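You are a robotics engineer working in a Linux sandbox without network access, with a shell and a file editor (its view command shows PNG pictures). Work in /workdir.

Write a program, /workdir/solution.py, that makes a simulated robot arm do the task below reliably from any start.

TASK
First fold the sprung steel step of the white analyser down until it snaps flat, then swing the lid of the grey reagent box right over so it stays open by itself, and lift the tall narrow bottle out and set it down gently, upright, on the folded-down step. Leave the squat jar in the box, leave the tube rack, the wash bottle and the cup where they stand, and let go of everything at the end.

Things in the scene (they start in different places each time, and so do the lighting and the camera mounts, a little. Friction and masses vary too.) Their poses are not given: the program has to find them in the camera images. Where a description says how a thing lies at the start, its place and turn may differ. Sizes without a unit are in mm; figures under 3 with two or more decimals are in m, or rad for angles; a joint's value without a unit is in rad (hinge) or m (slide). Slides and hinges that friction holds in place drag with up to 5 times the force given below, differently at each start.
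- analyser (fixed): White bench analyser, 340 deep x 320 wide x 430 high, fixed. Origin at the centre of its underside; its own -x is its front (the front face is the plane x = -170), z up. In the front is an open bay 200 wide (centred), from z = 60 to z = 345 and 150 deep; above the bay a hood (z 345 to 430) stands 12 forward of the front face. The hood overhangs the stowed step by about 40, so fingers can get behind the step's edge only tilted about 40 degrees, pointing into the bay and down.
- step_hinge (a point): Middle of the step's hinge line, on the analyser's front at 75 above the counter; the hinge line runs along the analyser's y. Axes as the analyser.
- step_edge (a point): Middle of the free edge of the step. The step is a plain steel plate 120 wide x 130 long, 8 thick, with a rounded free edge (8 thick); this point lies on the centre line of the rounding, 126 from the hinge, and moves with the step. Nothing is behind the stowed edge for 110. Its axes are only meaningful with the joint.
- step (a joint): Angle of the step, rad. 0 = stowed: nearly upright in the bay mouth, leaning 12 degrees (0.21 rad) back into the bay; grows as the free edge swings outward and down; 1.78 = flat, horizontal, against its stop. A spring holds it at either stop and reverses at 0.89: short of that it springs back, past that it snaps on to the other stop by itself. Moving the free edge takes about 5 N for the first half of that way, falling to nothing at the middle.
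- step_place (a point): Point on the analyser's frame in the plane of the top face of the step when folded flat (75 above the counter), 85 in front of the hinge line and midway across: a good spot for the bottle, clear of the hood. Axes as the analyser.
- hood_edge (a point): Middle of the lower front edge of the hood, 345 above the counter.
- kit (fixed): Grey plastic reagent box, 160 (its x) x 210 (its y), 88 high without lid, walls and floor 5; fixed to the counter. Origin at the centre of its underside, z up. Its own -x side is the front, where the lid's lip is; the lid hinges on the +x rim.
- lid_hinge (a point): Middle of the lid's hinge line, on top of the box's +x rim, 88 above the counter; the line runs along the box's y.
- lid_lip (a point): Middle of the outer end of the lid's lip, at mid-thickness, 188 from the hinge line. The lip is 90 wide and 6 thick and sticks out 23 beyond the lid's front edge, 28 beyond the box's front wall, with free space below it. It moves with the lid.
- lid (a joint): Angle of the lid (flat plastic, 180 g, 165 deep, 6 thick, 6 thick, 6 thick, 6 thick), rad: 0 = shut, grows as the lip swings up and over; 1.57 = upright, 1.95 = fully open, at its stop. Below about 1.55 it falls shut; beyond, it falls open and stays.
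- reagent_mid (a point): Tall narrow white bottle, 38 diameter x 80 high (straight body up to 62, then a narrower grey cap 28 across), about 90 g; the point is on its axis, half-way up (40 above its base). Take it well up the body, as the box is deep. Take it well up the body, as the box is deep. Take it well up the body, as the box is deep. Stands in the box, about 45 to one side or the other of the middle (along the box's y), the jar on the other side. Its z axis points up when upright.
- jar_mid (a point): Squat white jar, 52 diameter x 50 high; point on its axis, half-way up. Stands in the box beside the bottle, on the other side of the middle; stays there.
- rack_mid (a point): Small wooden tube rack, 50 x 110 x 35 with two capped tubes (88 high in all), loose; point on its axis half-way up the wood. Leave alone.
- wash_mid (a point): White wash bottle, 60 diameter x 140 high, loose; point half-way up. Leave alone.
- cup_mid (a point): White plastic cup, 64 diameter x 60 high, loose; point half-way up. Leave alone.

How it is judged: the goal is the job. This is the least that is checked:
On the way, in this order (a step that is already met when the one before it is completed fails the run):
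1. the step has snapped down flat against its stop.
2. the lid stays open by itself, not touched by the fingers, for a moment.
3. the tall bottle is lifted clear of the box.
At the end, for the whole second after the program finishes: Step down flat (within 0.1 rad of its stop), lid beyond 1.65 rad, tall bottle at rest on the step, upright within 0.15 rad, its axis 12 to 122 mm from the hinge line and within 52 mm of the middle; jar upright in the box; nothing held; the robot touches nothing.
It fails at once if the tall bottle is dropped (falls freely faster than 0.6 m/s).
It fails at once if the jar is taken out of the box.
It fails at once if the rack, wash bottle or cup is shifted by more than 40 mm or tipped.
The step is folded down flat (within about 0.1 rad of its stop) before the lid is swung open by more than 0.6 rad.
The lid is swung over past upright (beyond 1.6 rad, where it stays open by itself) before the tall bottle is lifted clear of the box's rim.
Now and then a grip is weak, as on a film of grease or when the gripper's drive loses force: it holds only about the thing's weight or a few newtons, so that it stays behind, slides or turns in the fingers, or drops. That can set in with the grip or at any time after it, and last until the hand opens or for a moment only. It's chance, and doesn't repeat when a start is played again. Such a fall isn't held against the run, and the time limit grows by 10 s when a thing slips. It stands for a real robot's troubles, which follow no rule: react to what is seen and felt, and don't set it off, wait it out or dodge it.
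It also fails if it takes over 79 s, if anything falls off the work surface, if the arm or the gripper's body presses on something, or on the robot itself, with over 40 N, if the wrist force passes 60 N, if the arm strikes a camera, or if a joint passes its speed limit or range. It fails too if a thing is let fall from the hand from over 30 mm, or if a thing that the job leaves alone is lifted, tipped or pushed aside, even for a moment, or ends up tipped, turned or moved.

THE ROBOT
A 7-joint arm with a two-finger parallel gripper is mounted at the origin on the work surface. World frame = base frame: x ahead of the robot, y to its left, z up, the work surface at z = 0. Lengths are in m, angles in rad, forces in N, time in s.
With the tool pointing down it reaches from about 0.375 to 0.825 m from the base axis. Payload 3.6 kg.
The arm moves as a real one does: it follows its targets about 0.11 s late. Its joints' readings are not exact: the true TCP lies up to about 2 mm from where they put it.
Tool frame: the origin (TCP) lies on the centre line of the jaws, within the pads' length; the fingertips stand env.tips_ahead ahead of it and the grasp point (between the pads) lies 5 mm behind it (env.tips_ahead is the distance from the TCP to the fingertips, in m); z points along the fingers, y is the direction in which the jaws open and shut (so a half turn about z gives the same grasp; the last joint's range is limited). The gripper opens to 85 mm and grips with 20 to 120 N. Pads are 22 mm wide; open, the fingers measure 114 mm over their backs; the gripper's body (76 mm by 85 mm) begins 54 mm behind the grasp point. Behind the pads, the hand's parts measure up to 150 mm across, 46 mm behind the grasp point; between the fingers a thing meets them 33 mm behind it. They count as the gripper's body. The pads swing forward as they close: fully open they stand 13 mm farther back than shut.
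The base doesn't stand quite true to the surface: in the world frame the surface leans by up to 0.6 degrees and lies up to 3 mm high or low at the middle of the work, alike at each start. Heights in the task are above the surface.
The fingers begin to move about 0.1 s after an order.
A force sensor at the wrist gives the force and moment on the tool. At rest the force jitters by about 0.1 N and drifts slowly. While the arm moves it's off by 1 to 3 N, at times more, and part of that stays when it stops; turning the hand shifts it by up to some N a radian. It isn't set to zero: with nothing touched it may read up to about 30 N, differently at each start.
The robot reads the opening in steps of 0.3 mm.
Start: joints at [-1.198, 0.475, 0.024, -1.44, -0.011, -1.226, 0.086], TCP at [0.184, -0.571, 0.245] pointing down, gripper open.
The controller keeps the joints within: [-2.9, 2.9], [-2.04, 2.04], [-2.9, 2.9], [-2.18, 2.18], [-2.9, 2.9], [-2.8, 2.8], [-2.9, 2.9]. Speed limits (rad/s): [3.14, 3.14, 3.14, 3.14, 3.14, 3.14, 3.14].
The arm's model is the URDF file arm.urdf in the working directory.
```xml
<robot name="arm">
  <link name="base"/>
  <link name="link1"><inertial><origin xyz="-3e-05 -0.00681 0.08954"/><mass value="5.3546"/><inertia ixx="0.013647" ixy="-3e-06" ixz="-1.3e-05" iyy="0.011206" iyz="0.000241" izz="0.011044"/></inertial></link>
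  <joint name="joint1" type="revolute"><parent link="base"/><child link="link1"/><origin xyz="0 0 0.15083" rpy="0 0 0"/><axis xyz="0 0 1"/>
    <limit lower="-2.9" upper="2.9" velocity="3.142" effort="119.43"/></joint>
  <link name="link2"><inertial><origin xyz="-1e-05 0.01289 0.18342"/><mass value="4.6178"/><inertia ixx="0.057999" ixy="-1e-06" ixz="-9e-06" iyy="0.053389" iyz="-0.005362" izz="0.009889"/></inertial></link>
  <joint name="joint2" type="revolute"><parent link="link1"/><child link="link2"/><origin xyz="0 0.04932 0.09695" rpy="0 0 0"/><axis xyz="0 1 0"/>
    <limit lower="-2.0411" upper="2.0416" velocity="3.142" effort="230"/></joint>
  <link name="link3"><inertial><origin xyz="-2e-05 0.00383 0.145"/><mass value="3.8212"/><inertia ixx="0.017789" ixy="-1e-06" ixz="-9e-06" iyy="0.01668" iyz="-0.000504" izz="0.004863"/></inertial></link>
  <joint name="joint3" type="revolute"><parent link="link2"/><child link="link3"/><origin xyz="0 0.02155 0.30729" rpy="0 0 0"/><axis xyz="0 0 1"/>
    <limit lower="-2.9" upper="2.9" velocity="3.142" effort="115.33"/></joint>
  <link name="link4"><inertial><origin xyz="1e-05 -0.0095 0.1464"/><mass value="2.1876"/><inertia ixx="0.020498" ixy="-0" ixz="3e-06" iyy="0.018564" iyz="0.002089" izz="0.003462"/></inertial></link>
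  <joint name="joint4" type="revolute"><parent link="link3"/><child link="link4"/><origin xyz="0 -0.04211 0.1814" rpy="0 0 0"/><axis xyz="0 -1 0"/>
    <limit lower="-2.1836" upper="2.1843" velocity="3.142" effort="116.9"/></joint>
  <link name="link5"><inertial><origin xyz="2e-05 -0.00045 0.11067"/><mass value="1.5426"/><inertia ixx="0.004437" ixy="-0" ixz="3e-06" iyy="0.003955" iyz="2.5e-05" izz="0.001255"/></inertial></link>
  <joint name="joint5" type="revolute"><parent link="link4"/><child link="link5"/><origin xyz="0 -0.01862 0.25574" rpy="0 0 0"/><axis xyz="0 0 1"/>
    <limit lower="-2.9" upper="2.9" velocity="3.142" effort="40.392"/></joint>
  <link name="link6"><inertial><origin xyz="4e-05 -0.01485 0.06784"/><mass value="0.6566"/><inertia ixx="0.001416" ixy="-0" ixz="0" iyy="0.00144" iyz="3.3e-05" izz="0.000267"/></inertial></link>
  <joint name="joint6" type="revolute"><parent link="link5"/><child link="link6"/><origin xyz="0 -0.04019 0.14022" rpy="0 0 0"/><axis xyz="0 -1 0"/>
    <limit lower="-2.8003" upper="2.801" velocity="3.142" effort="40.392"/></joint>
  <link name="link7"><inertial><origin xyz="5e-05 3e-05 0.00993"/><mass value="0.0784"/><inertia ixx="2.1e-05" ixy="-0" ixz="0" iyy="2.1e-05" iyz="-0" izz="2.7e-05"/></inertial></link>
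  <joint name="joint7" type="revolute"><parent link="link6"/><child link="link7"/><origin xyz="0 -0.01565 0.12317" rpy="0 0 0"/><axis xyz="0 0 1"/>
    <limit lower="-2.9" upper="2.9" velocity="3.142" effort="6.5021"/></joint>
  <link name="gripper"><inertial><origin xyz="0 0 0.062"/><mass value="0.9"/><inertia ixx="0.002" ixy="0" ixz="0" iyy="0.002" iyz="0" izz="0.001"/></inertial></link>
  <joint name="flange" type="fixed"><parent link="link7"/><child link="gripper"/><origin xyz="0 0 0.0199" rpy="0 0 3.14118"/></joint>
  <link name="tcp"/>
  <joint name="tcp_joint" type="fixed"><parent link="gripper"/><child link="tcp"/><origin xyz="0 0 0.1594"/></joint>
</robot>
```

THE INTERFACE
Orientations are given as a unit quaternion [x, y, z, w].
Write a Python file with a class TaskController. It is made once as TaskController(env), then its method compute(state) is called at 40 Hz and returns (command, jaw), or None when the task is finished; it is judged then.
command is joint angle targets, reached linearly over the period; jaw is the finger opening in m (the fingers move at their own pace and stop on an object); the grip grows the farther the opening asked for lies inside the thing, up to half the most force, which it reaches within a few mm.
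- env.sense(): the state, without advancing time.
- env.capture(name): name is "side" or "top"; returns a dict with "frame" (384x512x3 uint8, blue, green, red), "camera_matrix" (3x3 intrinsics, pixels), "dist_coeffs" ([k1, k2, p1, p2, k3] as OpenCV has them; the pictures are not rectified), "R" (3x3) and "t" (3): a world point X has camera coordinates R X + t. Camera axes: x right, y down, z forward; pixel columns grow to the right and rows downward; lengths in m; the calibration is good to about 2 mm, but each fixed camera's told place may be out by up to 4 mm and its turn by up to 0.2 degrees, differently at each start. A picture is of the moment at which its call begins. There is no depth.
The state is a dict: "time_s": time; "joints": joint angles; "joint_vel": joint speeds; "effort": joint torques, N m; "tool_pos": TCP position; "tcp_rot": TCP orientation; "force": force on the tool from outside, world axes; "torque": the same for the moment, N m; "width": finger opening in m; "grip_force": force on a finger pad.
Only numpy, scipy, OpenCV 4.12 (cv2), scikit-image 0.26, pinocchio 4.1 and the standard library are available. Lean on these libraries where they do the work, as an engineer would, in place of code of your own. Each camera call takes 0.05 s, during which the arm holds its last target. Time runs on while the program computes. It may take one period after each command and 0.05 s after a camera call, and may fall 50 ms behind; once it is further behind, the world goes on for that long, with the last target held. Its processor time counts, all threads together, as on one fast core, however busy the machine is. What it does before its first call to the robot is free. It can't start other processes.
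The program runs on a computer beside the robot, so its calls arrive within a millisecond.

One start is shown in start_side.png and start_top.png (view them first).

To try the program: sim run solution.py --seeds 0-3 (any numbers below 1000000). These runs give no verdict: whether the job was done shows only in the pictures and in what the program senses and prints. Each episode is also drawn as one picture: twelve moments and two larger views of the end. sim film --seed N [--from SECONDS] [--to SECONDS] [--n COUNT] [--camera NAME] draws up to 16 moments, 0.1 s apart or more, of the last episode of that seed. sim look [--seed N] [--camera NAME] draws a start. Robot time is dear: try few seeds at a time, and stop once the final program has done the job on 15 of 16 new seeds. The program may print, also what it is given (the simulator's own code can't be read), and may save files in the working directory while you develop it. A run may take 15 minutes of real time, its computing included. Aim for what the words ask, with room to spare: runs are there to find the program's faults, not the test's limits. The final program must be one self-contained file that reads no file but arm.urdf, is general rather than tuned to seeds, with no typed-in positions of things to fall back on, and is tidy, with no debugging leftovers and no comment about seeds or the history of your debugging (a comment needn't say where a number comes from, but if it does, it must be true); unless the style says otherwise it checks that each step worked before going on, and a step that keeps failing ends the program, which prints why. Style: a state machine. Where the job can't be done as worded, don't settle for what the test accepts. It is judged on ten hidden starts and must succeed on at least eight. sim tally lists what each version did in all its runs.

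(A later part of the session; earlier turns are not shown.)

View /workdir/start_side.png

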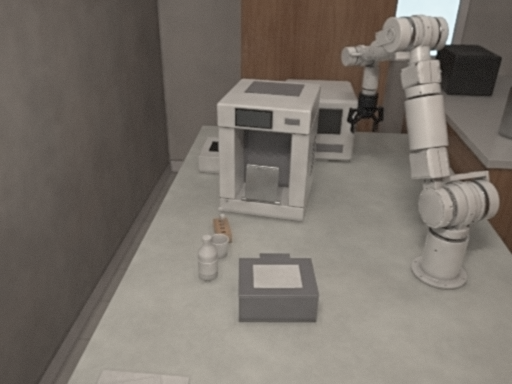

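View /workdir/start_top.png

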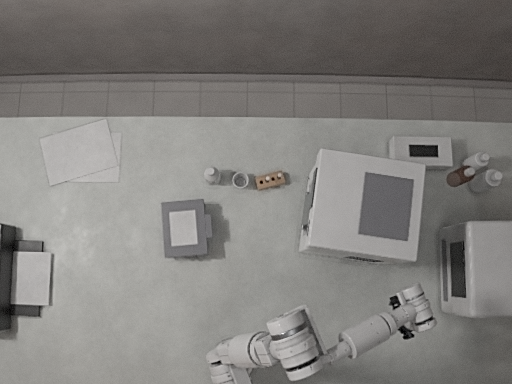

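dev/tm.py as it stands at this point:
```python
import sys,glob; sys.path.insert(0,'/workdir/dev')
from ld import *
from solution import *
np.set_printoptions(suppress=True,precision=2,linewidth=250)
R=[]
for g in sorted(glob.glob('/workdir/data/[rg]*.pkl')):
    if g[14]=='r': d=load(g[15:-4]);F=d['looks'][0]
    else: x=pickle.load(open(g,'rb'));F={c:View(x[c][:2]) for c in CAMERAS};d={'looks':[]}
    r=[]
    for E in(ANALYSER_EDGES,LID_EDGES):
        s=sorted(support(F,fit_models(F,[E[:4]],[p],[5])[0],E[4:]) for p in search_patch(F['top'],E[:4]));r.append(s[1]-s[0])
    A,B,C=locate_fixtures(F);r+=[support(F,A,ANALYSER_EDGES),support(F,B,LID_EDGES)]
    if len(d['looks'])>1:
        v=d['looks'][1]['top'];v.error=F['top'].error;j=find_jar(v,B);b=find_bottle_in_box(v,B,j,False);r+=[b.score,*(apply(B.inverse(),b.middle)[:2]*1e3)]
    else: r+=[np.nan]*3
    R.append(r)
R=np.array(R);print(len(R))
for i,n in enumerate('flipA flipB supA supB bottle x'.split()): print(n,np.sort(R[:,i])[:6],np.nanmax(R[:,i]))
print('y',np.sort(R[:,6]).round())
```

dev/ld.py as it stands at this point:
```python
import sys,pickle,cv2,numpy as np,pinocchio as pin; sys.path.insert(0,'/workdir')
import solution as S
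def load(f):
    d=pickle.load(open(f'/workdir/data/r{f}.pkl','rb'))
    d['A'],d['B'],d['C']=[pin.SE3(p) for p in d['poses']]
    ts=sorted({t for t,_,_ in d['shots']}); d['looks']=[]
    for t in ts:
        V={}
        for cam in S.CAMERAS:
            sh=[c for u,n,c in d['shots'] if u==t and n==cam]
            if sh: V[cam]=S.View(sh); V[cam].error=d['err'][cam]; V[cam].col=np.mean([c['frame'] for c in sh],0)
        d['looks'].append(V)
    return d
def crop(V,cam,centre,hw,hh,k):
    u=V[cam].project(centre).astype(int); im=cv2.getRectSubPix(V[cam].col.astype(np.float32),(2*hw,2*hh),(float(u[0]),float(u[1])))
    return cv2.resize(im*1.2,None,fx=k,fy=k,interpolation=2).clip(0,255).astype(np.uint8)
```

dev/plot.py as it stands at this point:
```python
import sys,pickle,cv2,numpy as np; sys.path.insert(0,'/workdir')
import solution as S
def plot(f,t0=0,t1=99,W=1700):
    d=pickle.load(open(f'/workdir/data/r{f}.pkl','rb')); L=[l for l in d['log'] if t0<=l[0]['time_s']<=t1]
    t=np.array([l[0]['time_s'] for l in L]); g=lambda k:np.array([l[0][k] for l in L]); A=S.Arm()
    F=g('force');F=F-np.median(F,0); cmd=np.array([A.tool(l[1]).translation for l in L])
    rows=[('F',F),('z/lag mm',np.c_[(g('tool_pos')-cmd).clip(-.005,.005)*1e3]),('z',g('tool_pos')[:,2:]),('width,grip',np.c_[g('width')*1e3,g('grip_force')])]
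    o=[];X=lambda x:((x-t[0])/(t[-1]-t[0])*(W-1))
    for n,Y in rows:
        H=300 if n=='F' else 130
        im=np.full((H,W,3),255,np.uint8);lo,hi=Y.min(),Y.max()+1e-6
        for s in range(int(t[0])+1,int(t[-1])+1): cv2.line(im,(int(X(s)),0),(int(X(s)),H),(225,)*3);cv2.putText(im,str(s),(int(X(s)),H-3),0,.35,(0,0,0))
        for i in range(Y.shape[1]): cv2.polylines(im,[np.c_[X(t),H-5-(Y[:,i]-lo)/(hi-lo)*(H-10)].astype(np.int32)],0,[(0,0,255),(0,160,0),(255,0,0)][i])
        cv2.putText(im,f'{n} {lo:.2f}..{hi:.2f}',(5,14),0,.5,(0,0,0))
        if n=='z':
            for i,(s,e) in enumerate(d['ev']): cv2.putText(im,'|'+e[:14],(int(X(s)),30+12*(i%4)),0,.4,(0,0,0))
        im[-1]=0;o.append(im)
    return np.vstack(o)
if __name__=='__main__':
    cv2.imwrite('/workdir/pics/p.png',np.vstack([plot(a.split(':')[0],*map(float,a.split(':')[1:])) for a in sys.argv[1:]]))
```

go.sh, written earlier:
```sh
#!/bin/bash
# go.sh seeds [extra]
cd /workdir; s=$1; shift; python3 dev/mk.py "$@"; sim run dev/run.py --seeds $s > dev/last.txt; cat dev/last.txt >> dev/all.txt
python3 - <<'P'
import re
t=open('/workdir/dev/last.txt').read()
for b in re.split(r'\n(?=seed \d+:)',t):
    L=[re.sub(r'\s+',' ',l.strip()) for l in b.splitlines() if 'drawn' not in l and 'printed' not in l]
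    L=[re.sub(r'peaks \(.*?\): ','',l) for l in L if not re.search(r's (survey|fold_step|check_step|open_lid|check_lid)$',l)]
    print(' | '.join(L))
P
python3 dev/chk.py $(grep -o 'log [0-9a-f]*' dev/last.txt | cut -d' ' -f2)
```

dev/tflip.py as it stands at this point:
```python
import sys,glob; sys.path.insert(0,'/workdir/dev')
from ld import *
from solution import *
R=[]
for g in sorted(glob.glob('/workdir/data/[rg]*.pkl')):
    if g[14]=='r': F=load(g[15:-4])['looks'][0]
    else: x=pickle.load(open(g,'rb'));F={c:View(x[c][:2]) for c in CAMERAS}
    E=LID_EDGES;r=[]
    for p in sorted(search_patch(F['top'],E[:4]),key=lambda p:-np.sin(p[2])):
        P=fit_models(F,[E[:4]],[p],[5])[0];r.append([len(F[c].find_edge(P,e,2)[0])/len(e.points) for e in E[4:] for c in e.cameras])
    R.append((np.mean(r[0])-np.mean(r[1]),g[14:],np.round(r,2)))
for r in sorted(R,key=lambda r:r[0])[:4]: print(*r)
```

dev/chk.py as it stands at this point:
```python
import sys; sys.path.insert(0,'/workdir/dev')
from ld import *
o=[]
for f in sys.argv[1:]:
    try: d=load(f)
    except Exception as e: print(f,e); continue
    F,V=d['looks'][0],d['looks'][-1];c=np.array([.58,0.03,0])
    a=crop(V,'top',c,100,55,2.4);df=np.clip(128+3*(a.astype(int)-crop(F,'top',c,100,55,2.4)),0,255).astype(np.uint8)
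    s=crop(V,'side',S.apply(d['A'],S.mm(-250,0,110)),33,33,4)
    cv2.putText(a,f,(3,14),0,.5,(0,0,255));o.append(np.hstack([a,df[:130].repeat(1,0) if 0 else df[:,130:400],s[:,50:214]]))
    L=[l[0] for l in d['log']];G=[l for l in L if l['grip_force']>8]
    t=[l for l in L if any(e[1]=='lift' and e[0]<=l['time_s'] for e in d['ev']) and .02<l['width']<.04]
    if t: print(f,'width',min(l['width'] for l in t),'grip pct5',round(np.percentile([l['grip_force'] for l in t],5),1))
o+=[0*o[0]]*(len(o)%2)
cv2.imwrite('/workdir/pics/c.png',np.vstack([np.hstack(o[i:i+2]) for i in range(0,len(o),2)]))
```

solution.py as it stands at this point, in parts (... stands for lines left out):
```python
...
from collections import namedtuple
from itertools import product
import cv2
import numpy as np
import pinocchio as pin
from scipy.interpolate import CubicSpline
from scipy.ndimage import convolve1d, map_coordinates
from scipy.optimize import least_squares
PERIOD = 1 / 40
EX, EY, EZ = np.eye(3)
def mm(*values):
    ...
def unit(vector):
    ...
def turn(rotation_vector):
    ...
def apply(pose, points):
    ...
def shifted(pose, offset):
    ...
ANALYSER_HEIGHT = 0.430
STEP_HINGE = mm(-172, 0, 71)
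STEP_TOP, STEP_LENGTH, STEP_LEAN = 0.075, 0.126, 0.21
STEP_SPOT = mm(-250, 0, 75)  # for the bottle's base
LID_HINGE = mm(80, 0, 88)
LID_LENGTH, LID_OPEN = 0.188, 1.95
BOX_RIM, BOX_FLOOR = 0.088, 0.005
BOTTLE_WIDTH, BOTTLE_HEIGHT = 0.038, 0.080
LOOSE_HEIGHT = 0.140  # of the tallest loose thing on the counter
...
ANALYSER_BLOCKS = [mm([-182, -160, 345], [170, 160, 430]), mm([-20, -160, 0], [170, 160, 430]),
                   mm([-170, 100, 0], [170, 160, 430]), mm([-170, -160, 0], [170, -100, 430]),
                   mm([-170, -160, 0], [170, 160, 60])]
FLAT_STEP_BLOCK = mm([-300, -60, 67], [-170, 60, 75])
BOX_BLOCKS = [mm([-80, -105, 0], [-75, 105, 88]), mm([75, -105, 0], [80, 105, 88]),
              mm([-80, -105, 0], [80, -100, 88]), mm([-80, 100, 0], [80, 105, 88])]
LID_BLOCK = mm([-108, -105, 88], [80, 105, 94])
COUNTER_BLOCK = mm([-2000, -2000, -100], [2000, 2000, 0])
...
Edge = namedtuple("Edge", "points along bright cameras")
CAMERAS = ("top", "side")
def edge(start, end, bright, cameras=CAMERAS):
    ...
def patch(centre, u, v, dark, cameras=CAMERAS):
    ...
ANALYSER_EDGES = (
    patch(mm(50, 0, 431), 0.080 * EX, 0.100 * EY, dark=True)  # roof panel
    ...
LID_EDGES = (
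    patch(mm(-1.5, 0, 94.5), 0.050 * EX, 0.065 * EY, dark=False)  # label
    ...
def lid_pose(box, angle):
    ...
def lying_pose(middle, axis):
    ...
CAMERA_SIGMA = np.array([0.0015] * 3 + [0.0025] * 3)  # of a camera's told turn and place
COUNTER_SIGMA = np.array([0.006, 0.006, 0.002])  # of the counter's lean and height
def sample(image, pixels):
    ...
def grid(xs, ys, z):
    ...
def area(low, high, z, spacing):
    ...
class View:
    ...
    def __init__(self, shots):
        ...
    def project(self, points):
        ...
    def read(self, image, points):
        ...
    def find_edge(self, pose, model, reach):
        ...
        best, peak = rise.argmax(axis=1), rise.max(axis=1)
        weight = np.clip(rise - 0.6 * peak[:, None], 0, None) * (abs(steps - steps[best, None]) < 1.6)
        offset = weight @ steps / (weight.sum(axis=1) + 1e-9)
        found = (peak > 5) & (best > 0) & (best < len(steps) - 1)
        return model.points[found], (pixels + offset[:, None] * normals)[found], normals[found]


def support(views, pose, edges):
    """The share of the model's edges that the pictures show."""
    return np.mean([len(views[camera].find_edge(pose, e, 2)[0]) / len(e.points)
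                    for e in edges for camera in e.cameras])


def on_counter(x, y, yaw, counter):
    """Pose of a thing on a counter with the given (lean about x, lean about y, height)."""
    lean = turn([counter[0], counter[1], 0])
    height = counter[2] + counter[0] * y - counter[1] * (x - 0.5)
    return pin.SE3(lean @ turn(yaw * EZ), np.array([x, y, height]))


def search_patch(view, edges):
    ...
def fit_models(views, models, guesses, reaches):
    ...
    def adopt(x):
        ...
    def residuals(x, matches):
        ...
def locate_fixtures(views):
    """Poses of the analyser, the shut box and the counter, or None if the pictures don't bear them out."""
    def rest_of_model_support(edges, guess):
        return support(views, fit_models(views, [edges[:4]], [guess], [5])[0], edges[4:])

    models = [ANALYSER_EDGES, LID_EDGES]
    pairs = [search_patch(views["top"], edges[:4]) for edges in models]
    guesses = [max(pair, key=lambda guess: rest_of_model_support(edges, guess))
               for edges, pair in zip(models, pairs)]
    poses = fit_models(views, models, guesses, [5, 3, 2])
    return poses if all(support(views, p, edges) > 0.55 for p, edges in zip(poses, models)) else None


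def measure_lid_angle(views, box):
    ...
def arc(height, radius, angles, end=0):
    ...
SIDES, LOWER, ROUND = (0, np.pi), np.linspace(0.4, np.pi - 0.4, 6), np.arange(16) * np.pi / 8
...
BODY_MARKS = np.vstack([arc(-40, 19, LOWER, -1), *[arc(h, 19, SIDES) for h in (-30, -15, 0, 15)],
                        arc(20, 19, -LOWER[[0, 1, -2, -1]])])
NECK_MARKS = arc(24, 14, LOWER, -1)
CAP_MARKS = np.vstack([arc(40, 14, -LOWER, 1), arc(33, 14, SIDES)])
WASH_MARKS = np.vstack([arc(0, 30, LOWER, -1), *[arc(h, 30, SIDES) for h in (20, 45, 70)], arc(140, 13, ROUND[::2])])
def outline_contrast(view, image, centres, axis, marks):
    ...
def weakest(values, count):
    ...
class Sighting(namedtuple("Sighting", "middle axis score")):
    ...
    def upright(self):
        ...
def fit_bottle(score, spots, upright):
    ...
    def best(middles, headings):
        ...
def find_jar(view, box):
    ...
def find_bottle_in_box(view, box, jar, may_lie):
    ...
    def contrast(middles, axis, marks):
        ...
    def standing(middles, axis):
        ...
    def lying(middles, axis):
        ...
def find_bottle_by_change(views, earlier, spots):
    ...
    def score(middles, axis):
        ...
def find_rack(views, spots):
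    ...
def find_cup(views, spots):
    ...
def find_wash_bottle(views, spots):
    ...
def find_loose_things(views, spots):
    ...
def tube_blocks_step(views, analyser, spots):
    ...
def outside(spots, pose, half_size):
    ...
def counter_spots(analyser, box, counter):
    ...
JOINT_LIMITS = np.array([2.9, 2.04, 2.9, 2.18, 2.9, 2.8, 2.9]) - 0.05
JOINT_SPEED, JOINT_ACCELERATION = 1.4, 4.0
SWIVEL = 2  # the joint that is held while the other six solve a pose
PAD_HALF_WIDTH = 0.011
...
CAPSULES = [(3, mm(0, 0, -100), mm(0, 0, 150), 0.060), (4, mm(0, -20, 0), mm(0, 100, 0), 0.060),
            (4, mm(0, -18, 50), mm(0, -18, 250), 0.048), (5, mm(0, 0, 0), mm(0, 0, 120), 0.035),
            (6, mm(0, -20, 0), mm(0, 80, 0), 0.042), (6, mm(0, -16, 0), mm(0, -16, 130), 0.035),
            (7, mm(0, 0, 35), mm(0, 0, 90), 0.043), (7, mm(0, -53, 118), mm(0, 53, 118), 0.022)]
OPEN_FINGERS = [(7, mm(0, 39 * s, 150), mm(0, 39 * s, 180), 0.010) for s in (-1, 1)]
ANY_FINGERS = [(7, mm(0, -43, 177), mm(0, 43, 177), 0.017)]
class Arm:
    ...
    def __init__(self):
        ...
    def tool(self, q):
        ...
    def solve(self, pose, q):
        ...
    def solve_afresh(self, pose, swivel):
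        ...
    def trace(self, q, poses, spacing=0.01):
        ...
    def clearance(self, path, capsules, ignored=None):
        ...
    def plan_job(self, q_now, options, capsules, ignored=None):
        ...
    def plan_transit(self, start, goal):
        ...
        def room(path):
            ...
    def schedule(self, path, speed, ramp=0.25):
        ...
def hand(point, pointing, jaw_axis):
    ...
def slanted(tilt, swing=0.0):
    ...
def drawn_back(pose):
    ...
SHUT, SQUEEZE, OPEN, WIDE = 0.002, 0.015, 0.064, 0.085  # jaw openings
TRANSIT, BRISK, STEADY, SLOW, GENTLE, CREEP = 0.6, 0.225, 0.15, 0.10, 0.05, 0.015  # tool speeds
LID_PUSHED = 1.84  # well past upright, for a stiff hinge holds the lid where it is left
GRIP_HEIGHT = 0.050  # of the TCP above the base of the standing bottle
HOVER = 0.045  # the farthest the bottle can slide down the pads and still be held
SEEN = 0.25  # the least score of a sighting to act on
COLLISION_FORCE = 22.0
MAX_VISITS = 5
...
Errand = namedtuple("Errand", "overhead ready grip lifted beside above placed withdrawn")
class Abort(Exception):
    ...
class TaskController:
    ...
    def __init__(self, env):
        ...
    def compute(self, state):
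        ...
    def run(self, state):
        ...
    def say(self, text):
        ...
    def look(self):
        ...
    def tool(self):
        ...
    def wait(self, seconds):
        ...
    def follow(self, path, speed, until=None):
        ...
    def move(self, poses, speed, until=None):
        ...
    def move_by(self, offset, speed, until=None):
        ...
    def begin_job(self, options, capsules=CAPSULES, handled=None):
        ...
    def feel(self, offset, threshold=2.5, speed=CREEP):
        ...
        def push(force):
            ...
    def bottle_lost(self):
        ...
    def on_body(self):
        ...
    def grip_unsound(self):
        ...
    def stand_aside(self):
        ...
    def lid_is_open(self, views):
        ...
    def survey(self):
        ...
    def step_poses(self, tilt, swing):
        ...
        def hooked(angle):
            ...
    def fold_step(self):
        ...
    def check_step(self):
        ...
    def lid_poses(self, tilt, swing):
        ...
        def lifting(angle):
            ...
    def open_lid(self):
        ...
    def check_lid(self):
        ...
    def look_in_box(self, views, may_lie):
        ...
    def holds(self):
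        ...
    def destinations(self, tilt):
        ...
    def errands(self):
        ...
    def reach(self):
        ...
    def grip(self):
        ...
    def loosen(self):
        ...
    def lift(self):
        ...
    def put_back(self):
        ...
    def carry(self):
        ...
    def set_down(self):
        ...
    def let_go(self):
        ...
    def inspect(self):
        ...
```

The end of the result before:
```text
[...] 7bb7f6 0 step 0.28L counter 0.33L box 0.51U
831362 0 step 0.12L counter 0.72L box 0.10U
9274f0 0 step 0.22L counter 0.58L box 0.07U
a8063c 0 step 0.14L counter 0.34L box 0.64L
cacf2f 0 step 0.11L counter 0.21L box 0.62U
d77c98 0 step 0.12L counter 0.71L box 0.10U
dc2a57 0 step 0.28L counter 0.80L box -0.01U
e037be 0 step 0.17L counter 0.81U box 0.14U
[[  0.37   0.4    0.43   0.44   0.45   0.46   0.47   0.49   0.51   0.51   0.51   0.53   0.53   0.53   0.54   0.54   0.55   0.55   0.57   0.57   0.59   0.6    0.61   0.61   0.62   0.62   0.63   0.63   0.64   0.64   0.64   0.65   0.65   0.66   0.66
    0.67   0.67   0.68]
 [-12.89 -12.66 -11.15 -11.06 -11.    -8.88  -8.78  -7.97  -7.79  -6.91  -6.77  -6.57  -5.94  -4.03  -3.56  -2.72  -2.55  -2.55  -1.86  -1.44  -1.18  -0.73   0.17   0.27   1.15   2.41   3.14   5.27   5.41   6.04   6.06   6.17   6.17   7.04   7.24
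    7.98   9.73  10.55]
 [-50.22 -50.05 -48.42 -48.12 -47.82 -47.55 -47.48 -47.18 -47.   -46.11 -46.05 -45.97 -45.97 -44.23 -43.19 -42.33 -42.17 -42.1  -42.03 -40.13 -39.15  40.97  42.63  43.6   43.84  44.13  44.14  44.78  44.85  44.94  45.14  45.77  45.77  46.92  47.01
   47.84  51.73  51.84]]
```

```bash
cd /workdir; python3 - <<'E'
s=open('solution.py').read()
a=s.index("def support("); b=s.index("def on_counter")
s=s[:a]+'''def support(views, pose, edges):
    """The share of the model's edges that the pictures show, with either side brighter, as glare may have it."""
    return np.mean([max(len(views[camera].find_edge(pose, e._replace(bright=sign * e.bright), 2)[0])
                        for sign in (1, -1)) / len(e.points) for e in edges for camera in e.cameras])


'''+s[b:]
open('solution.py','w').write(s)
t=open('dev/tflip.py').read().replace("[len(F[c].find_edge(P,e,2)[0])/len(e.points) for e in E[4:] for c in e.cameras]","[support(F,P,[e._replace(cameras=[c])]) for e in E[4:] for c in e.cameras]")
open('dev/tflip.py','w').write(t)
E
export OMP_NUM_THREADS=1; python3 dev/tm.py | head -6 > dev/o3.txt & python3 dev/tflip.py; wait; cat dev/o3.txt
```

```text
0.037266899766899675 rb2aec0.pkl [[1.   1.   0.9  0.95 1.   0.67 0.45 0.96]
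 [0.8  0.95 1.   1.   1.   1.   0.   0.88]]
0.048484848484848464 g12.pkl [[1.   1.   0.85 0.95 1.   0.83 0.45 0.96]
 [0.75 0.95 1.   1.   1.   1.   0.   0.96]]
0.04927156177156178 r8f60c4.pkl [[1.   0.6  1.   1.   0.33 1.   0.55 1.  ]
 [1.   1.   1.   0.7  1.   1.   0.   0.38]]
0.05904720279720277 g8.pkl [[0.95 0.55 1.   1.   0.5  1.   0.55 1.  ]
 [1.   1.   1.   0.65 1.   1.   0.   0.42]]
55
flipA [0.49 0.54 0.55 0.59 0.6  0.61] 0.8933333333333333
flipB [0.04 0.05 0.05 0.06 0.07 0.08] 0.2051282051282053
supA [0.96 0.96 0.96 0.96 0.96 0.96] 1.0
supB [0.9  0.9  0.91 0.92 0.92 0.92] 1.0
bottle [0.37 0.4  0.43 0.44 0.45 0.46] 0.6764081239700317
```

```bash
cd /workdir; python3 - <<'E'
s=open('solution.py').read()
def rep(a,b,n=1):
    global s
    assert s.count(a)==n,(a,s.count(a))
    s=s.replace(a,b)
a=s.index("def support("); b=s.index("def on_counter")
s=s[:a]+'''def support(views, pose, edges):
    """The share of the model's edges that the pictures show."""
    return np.mean([len(views[camera].find_edge(pose, e, 2)[0]) / len(e.points)
                    for e in edges for camera in e.cameras])


def lip_evidence(views, box):
    """How much the lip looks like the lid rather than like the gaps beside it, in any light."""
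    places = [area(mm(-102, -36), mm(-92, 36), 0.094, 0.004), area(mm(-78, -36), mm(-68, 36), 0.094, 0.004),
              area(mm(-102, 54), mm(-92, 80), 0.094, 0.004), area(mm(-102, -80), mm(-92, -54), 0.094, 0.004)]
    lip, lid, left, right = np.array([[view.read(view.log, apply(box, place)).mean() for view in views.values()]
                                      for place in places])
    return (abs(lip - (left + right) / 2) - abs(lip - lid)).sum()


'''+s[b:]
a=s.index("    def rest_of_model_support"); b=s.index("    poses = fit_models(views, models, guesses, [5, 3, 2])")
s=s[:a]+'''    def first_guess(edges, front_evidence):
        return max(search_patch(views["top"], edges[:4]),
                   key=lambda guess: front_evidence(fit_models(views, [edges[:4]], [guess], [5])[0]))

    models = [ANALYSER_EDGES, LID_EDGES]
    guesses = [first_guess(ANALYSER_EDGES, lambda pose: support(views, pose, ANALYSER_EDGES[4:])),
               first_guess(LID_EDGES, lambda pose: lip_evidence(views, pose))]
'''+s[b:]
rep("> 0.55 for p, edges","> 0.45 for p, edges")
open('solution.py','w').write(s)
E
cat > dev/tflip.py <<'E'
import sys,glob; sys.path.insert(0,'/workdir/dev')
from ld import *
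from solution import *
R=[]
for g in sorted(glob.glob('/workdir/data/[rg]*.pkl')):
    if g[14]=='r': F=load(g[15:-4])['looks'][0]
    else: x=pickle.load(open(g,'rb'));F={c:View(x[c][:2]) for c in CAMERAS}
    E=LID_EDGES
    R.append([lip_evidence(F,fit_models(F,[E[:4]],[p],[5])[0]) for p in sorted(search_patch(F['top'],E[:4]),key=lambda p:-np.sin(p[2]))])
R=np.array(R);print(np.sort(R[:,0])[:5],np.sort(R[:,1])[-5:],np.sort(R[:,0]-R[:,1])[:5])
E
OMP_NUM_THREADS=1 python3 dev/tflip.py; awk 'length>120' solution.py
```

```text
[0.14113331 0.14937449 0.24179792 0.25801325 0.26733065] [-0.26382828 -0.25172424 -0.19006634 -0.1486268  -0.1474948 ] [0.59634876 0.5971203  0.7227626  0.73159647 0.74111366]
```

```bash
cd /workdir; cat > dev/fin.sh <<'E'
#!/bin/bash
cd /workdir; sim run solution.py --seeds $1 > dev/last.txt; cat dev/last.txt >> dev/final.txt
python3 - <<'P'
import re,cv2,numpy as np,subprocess
t=open('/workdir/dev/last.txt').read()
for b in re.split(r'\n(?=seed \d+:)',t):
    L=[re.sub(r'\s+',' ',l.strip()) for l in b.splitlines() if 'drawn' not in l and 'printed' not in l]
    print(' | '.join(re.sub(r'peaks \(.*?\): ','',l) for l in L if not re.search(r's (survey|fold_step|check_step|open_lid|check_lid|reach|grip|lift|carry|set_down|let_go|inspect)$',l)))
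o=[]
for s,p in re.findall(r'seed (\d+) drawn, picture: (\S+)',t):
    im=cv2.imread(p)[675:];top=cv2.resize(im[:,:600],(512,384),interpolation=cv2.INTER_AREA)
    st=cv2.imread(subprocess.run(['sim','look','--seed',s,'--camera','top'],capture_output=True,text=True).stdout.split()[-1])
    z=lambda a:cv2.resize(a[140:280,125:335],None,fx=2,fy=2,interpolation=2)
    a=z(top);df=np.clip(128+2*(a.astype(int)-z(st)),0,255).astype(np.uint8)[:,100:]
    sd=cv2.resize(im[170:400,840:1010],(207,280),interpolation=2);cv2.putText(a,s,(3,16),0,.6,(0,0,255));o.append(np.hstack([a,df,sd]))
o+=[0*o[0]]*(len(o)%2)
cv2.imwrite('/workdir/pics/c.png',np.vstack([np.hstack(o[i:i+2]) for i in range(0,len(o),2)]))
P
E
chmod +x dev/fin.sh; dev/fin.sh 100-107
```

View /workdir/pics/c.png

```text
seed 100: ran (39.71 s, 0.83 s of it while the program computed) | {'wrist_N': 7.75, 'joint_speed': 0.45} | 11.3 s the step lies -1.0 mm from flat | 21.2 s the lid stands at 1.94 rad | 38.1 s the lid stands at 1.94 rad | 38.1 s the bottle stands on the step, 2 mm from the spot | 38.1 s done
seed 101: ran (39.79 s, 0.97 s of it while the program computed) | {'wrist_N': 11.21, 'joint_speed': 0.45} | 11.2 s the step lies -1.8 mm from flat | 21.1 s the lid stands at 1.95 rad | 38.1 s the lid stands at 1.95 rad | 38.1 s the bottle stands on the step, 3 mm from the spot | 38.1 s done
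seed 102: ran (40.11 s, 1.08 s of it while the program computed) | {'wrist_N': 13.31, 'joint_speed': 0.45} | 11.6 s the step lies -5.4 mm from flat | 21.5 s the lid stands at 1.96 rad | 38.5 s the lid stands at 1.96 rad | 38.5 s the bottle stands on the step, 5 mm from the spot | 38.5 s done
seed 103: ran (39.04 s, 0.79 s of it while the program computed) | {'wrist_N': 17.01, 'joint_speed': 0.45} | 11.2 s the step lies -0.0 mm from flat | 21.2 s the lid stands at 1.95 rad | 37.4 s the lid stands at 1.95 rad | 37.4 s the bottle stands on the step, 11 mm from the spot | 37.4 s done
seed 104: ran (52.03 s, 1.3 s of it while the program computed) | {'wrist_N': 8.76, 'joint_speed': 0.45} | 11.1 s the step lies -3.0 mm from flat | 21.0 s the lid stands at 1.96 rad | 26.3 s poor grip: 37.3 mm, 17 N | 26.3 s loosen | 28.6 s poor grip: 15.0 mm, 0 N | 32.7 s the lid stands at 1.96 rad | 32.7 s the bottle stands at [0.597 0.244 0.05 ] | 50.4 s the lid stands at 1.96 rad | 50.4 s the bottle stands on the step, 4 mm from the spot | 50.4 s done
seed 105: ran (39.31 s, 0.68 s of it while the program computed) | {'wrist_N': 10.92, 'joint_speed': 0.45} | 11.2 s the step lies -2.0 mm from flat | 21.2 s the lid stands at 1.95 rad | 37.7 s the lid stands at 1.95 rad | 37.7 s the bottle stands on the step, 5 mm from the spot | 37.7 s done
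seed 106: ran (40.35 s, 1.23 s of it while the program computed) | {'wrist_N': 9.75, 'joint_speed': 0.46} | 11.4 s the step lies -2.1 mm from flat | 21.2 s the lid stands at 1.95 rad | 38.6 s the lid stands at 1.95 rad | 38.6 s the bottle stands on the step, 6 mm from the spot | 38.6 s done
seed 107: ran (38.86 s, 0.76 s of it while the program computed) | {'wrist_N': 11.18, 'joint_speed': 0.44} | 11.0 s the step lies -0.8 mm from flat | 20.6 s the lid stands at 1.95 rad | 37.3 s the lid stands at 1.95 rad | 37.3 s the bottle stands on the step, 2 mm from the spot | 37.3 s done | 8 run
```

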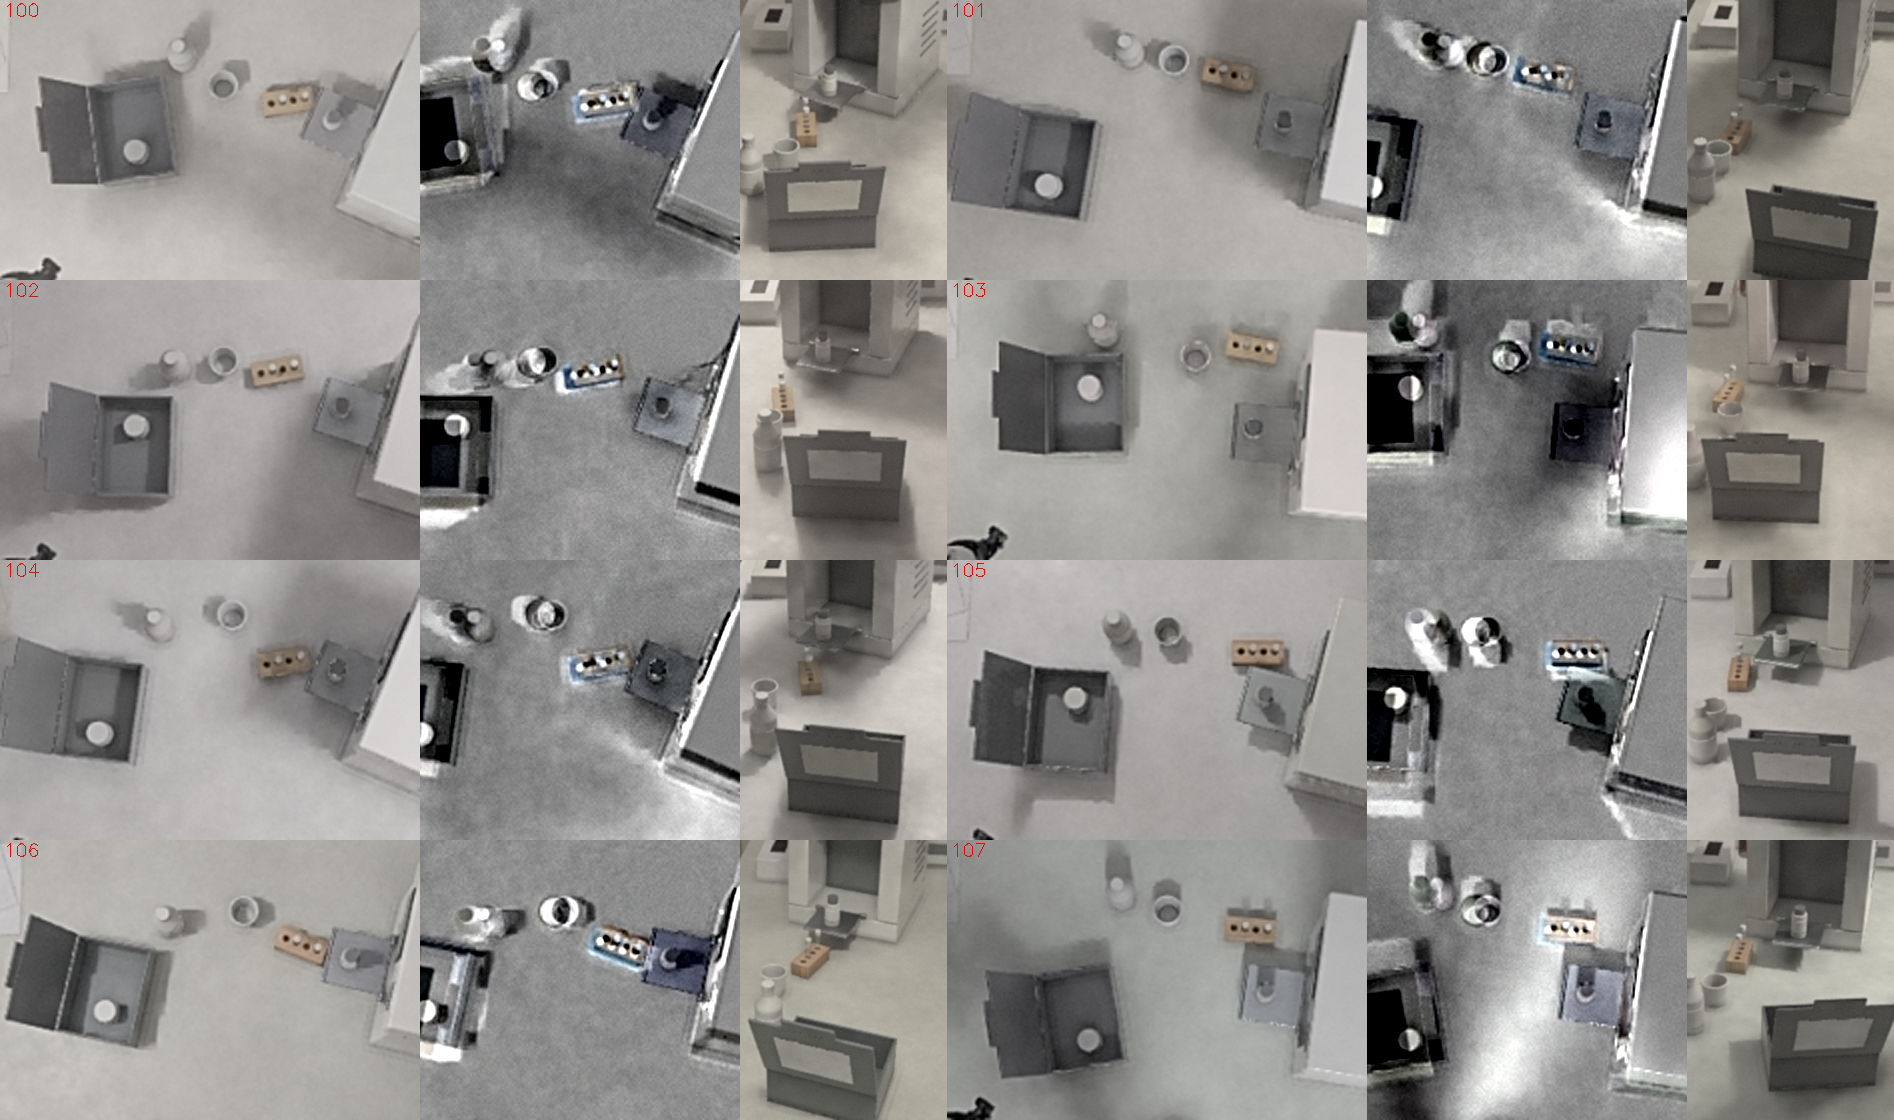

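```bash
cd /workdir; dev/go.sh 103-104; ids=$(grep -o 'log [0-9a-f]*' dev/last.txt | cut -d' ' -f2); python3 dev/plot.py $(for i in $ids; do echo $i:4:33; done); cat > dev/bias.py <<'E'
import sys,glob; sys.path.insert(0,'/workdir/dev')
from ld import *
from solution import *
np.set_printoptions(suppress=True,precision=1,linewidth=250)
O=[]
for g in sorted(glob.glob('/workdir/data/r*.pkl')):
    f=g[15:-4];d=load(f);A=d['A']
    if d['ev'][-1][1]!='done' or len(d['looks'])<3 or any('slipped' in e[1] or 'no supp' in e[1] for e in d['ev']): continue
    held=[l[0] for l in d['log'] if l[0]['grip_force']>40]
    if not held: continue
    p=held[-1]['tool_pos'];V,R=d['looks'][-1],d['looks'][1];sp=apply(A,area(mm(-270,-20),mm(-230,20),.075,.002))
    b=find_bottle_by_change(V,R,sp).middle
    # where the corrected estimate lies for the uncorrected cameras
    raw=[]
    for c in CAMERAS:
        u=V[c].project(b);e=V[c].error;V[c].error=0*e
        raw.append(least_squares(lambda x:V[c].project(np.r_[x,b[2]])-u,b[:2]).x-p[:2]);V[c].error=e
    O.append(np.r_[b[:2]-p[:2],raw[0],raw[1],d['C'].rotation[2,:2]]*1e3);print(f,O[-1])
print(np.mean(O,0),np.std(O,0))
E
OMP_NUM_THREADS=1 python3 dev/bias.py; python3 dev/tf.py $ids 2>&1 | grep jar
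```

View /workdir/pics/p.png

View /workdir/pics/y.png

```text
seed 103: ran (38.6 s, 0.35 s of it while the program computed) | {'wrist_N': 17.0, 'joint_speed': 0.45} | log 98f729 | 10.8 s the step lies -0.0 mm from flat | 20.7 s the lid stands at 1.95 rad | 20.7 s reach | 24.8 s grip | 26.0 s lift | 27.1 s carry | 29.3 s set_down | 32.9 s let_go | 34.7 s inspect | 36.9 s the lid stands at 1.95 rad | 36.9 s the bottle stands on the step, 12 mm from the spot | 36.9 s done
seed 104: ran (39.68 s, 0.53 s of it while the program computed) | {'wrist_N': 8.01, 'joint_speed': 0.45} | log 6b53b5 | 11.2 s the step lies -3.0 mm from flat | 21.0 s the lid stands at 1.96 rad | 21.0 s reach | 25.2 s grip | 26.3 s lift | 27.4 s carry | 30.0 s set_down | 33.7 s let_go | 35.5 s inspect | 38.0 s the lid stands at 1.96 rad | 38.0 s the bottle stands on the step, 4 mm from the spot | 38.0 s done | 2 run
98f729 width 0.036176 grip pct5 59.9
6b53b5 width 0.036176 grip pct5 60.0
0863aa [ 1.8  3.5 -0.4  0.6  1.7  0.3  5.4  5.3]
0bb981 [ 3.2  9.4 -0.2  9.6  5.8 -5.6  7.9  5.3]
24478.648 [ 1.6  6.   5.7  4.3 -1.1 10.   0.1  5.4]
24478.746 [-3.7  4.  -2.7 -1.  -4.4 -2.1  8.8  1.6]
24479.136 [ 4.   9.4  0.7 10.2  6.4  2.5  3.7  4.9]
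31a108 [ 2.4  4.3  8.3  5.6 -0.4  7.6  7.3  5.1]
35bebb [ -42.3 -454.7  -42.3 -459.8  -43.6 -455.     6.8    1.9]
6b53b5 [ 2.6  3.3  1.1  0.2  4.  -0.8  2.4  3.5]
6ee368 [ 2.7  4.2 -0.5 -0.9  5.   1.7  7.1  3.1]
7bb7f6 [ 4.4  8.9  2.8 10.1  6.1  4.1  3.7  3.8]
831362 [  80.  -244.3   80.5 -247.3   81.3 -243.3    6.1    5.1]
8f60c4 [ 31.8 -43.   33.5 -44.2  32.1 -46.1   7.4   1.7]
98f729 [ 6.1  9.7  8.8 10.1  6.1  2.9  4.   6.9]
9e6197 [2.5 4.6 4.2 0.4 3.6 1.8 7.4 6.1]
a8063c [ 142.1 -433.2  143.7 -432.6  142.4 -434.6    3.9    6.6]
b159c5 [-2.8  3.1 -2.   1.   0.3  3.6  7.9  4.7]
b2aec0 [-3.5  3.6 -3.4  7.  -0.7 -1.   5.3  3.2]
cacf2f [ 3.7  6.9  3.4  4.1  4.3 -0.7  9.   5.1]
d0852f [-0.7  2.1  1.1 -6.2 -2.9  4.8 11.2  3.4]
d77c98 [ 122.   -99.9  116.  -101.   125.6 -102.     5.3    4.8]
[ 17.9 -59.6  17.9 -61.5  18.6 -62.6   6.    4.4] [ 43.6 140.6  43.2 140.9  44.1 139.6   2.5   1.5]
98f729 jar [-0.008 -0.038  0.055] bottle [0.003 0.046 0.045] 0.62 0.62 True
6b53b5 jar [-0.004  0.048  0.055] bottle [ 0.004 -0.043  0.045] 0.66 0.66 True
```

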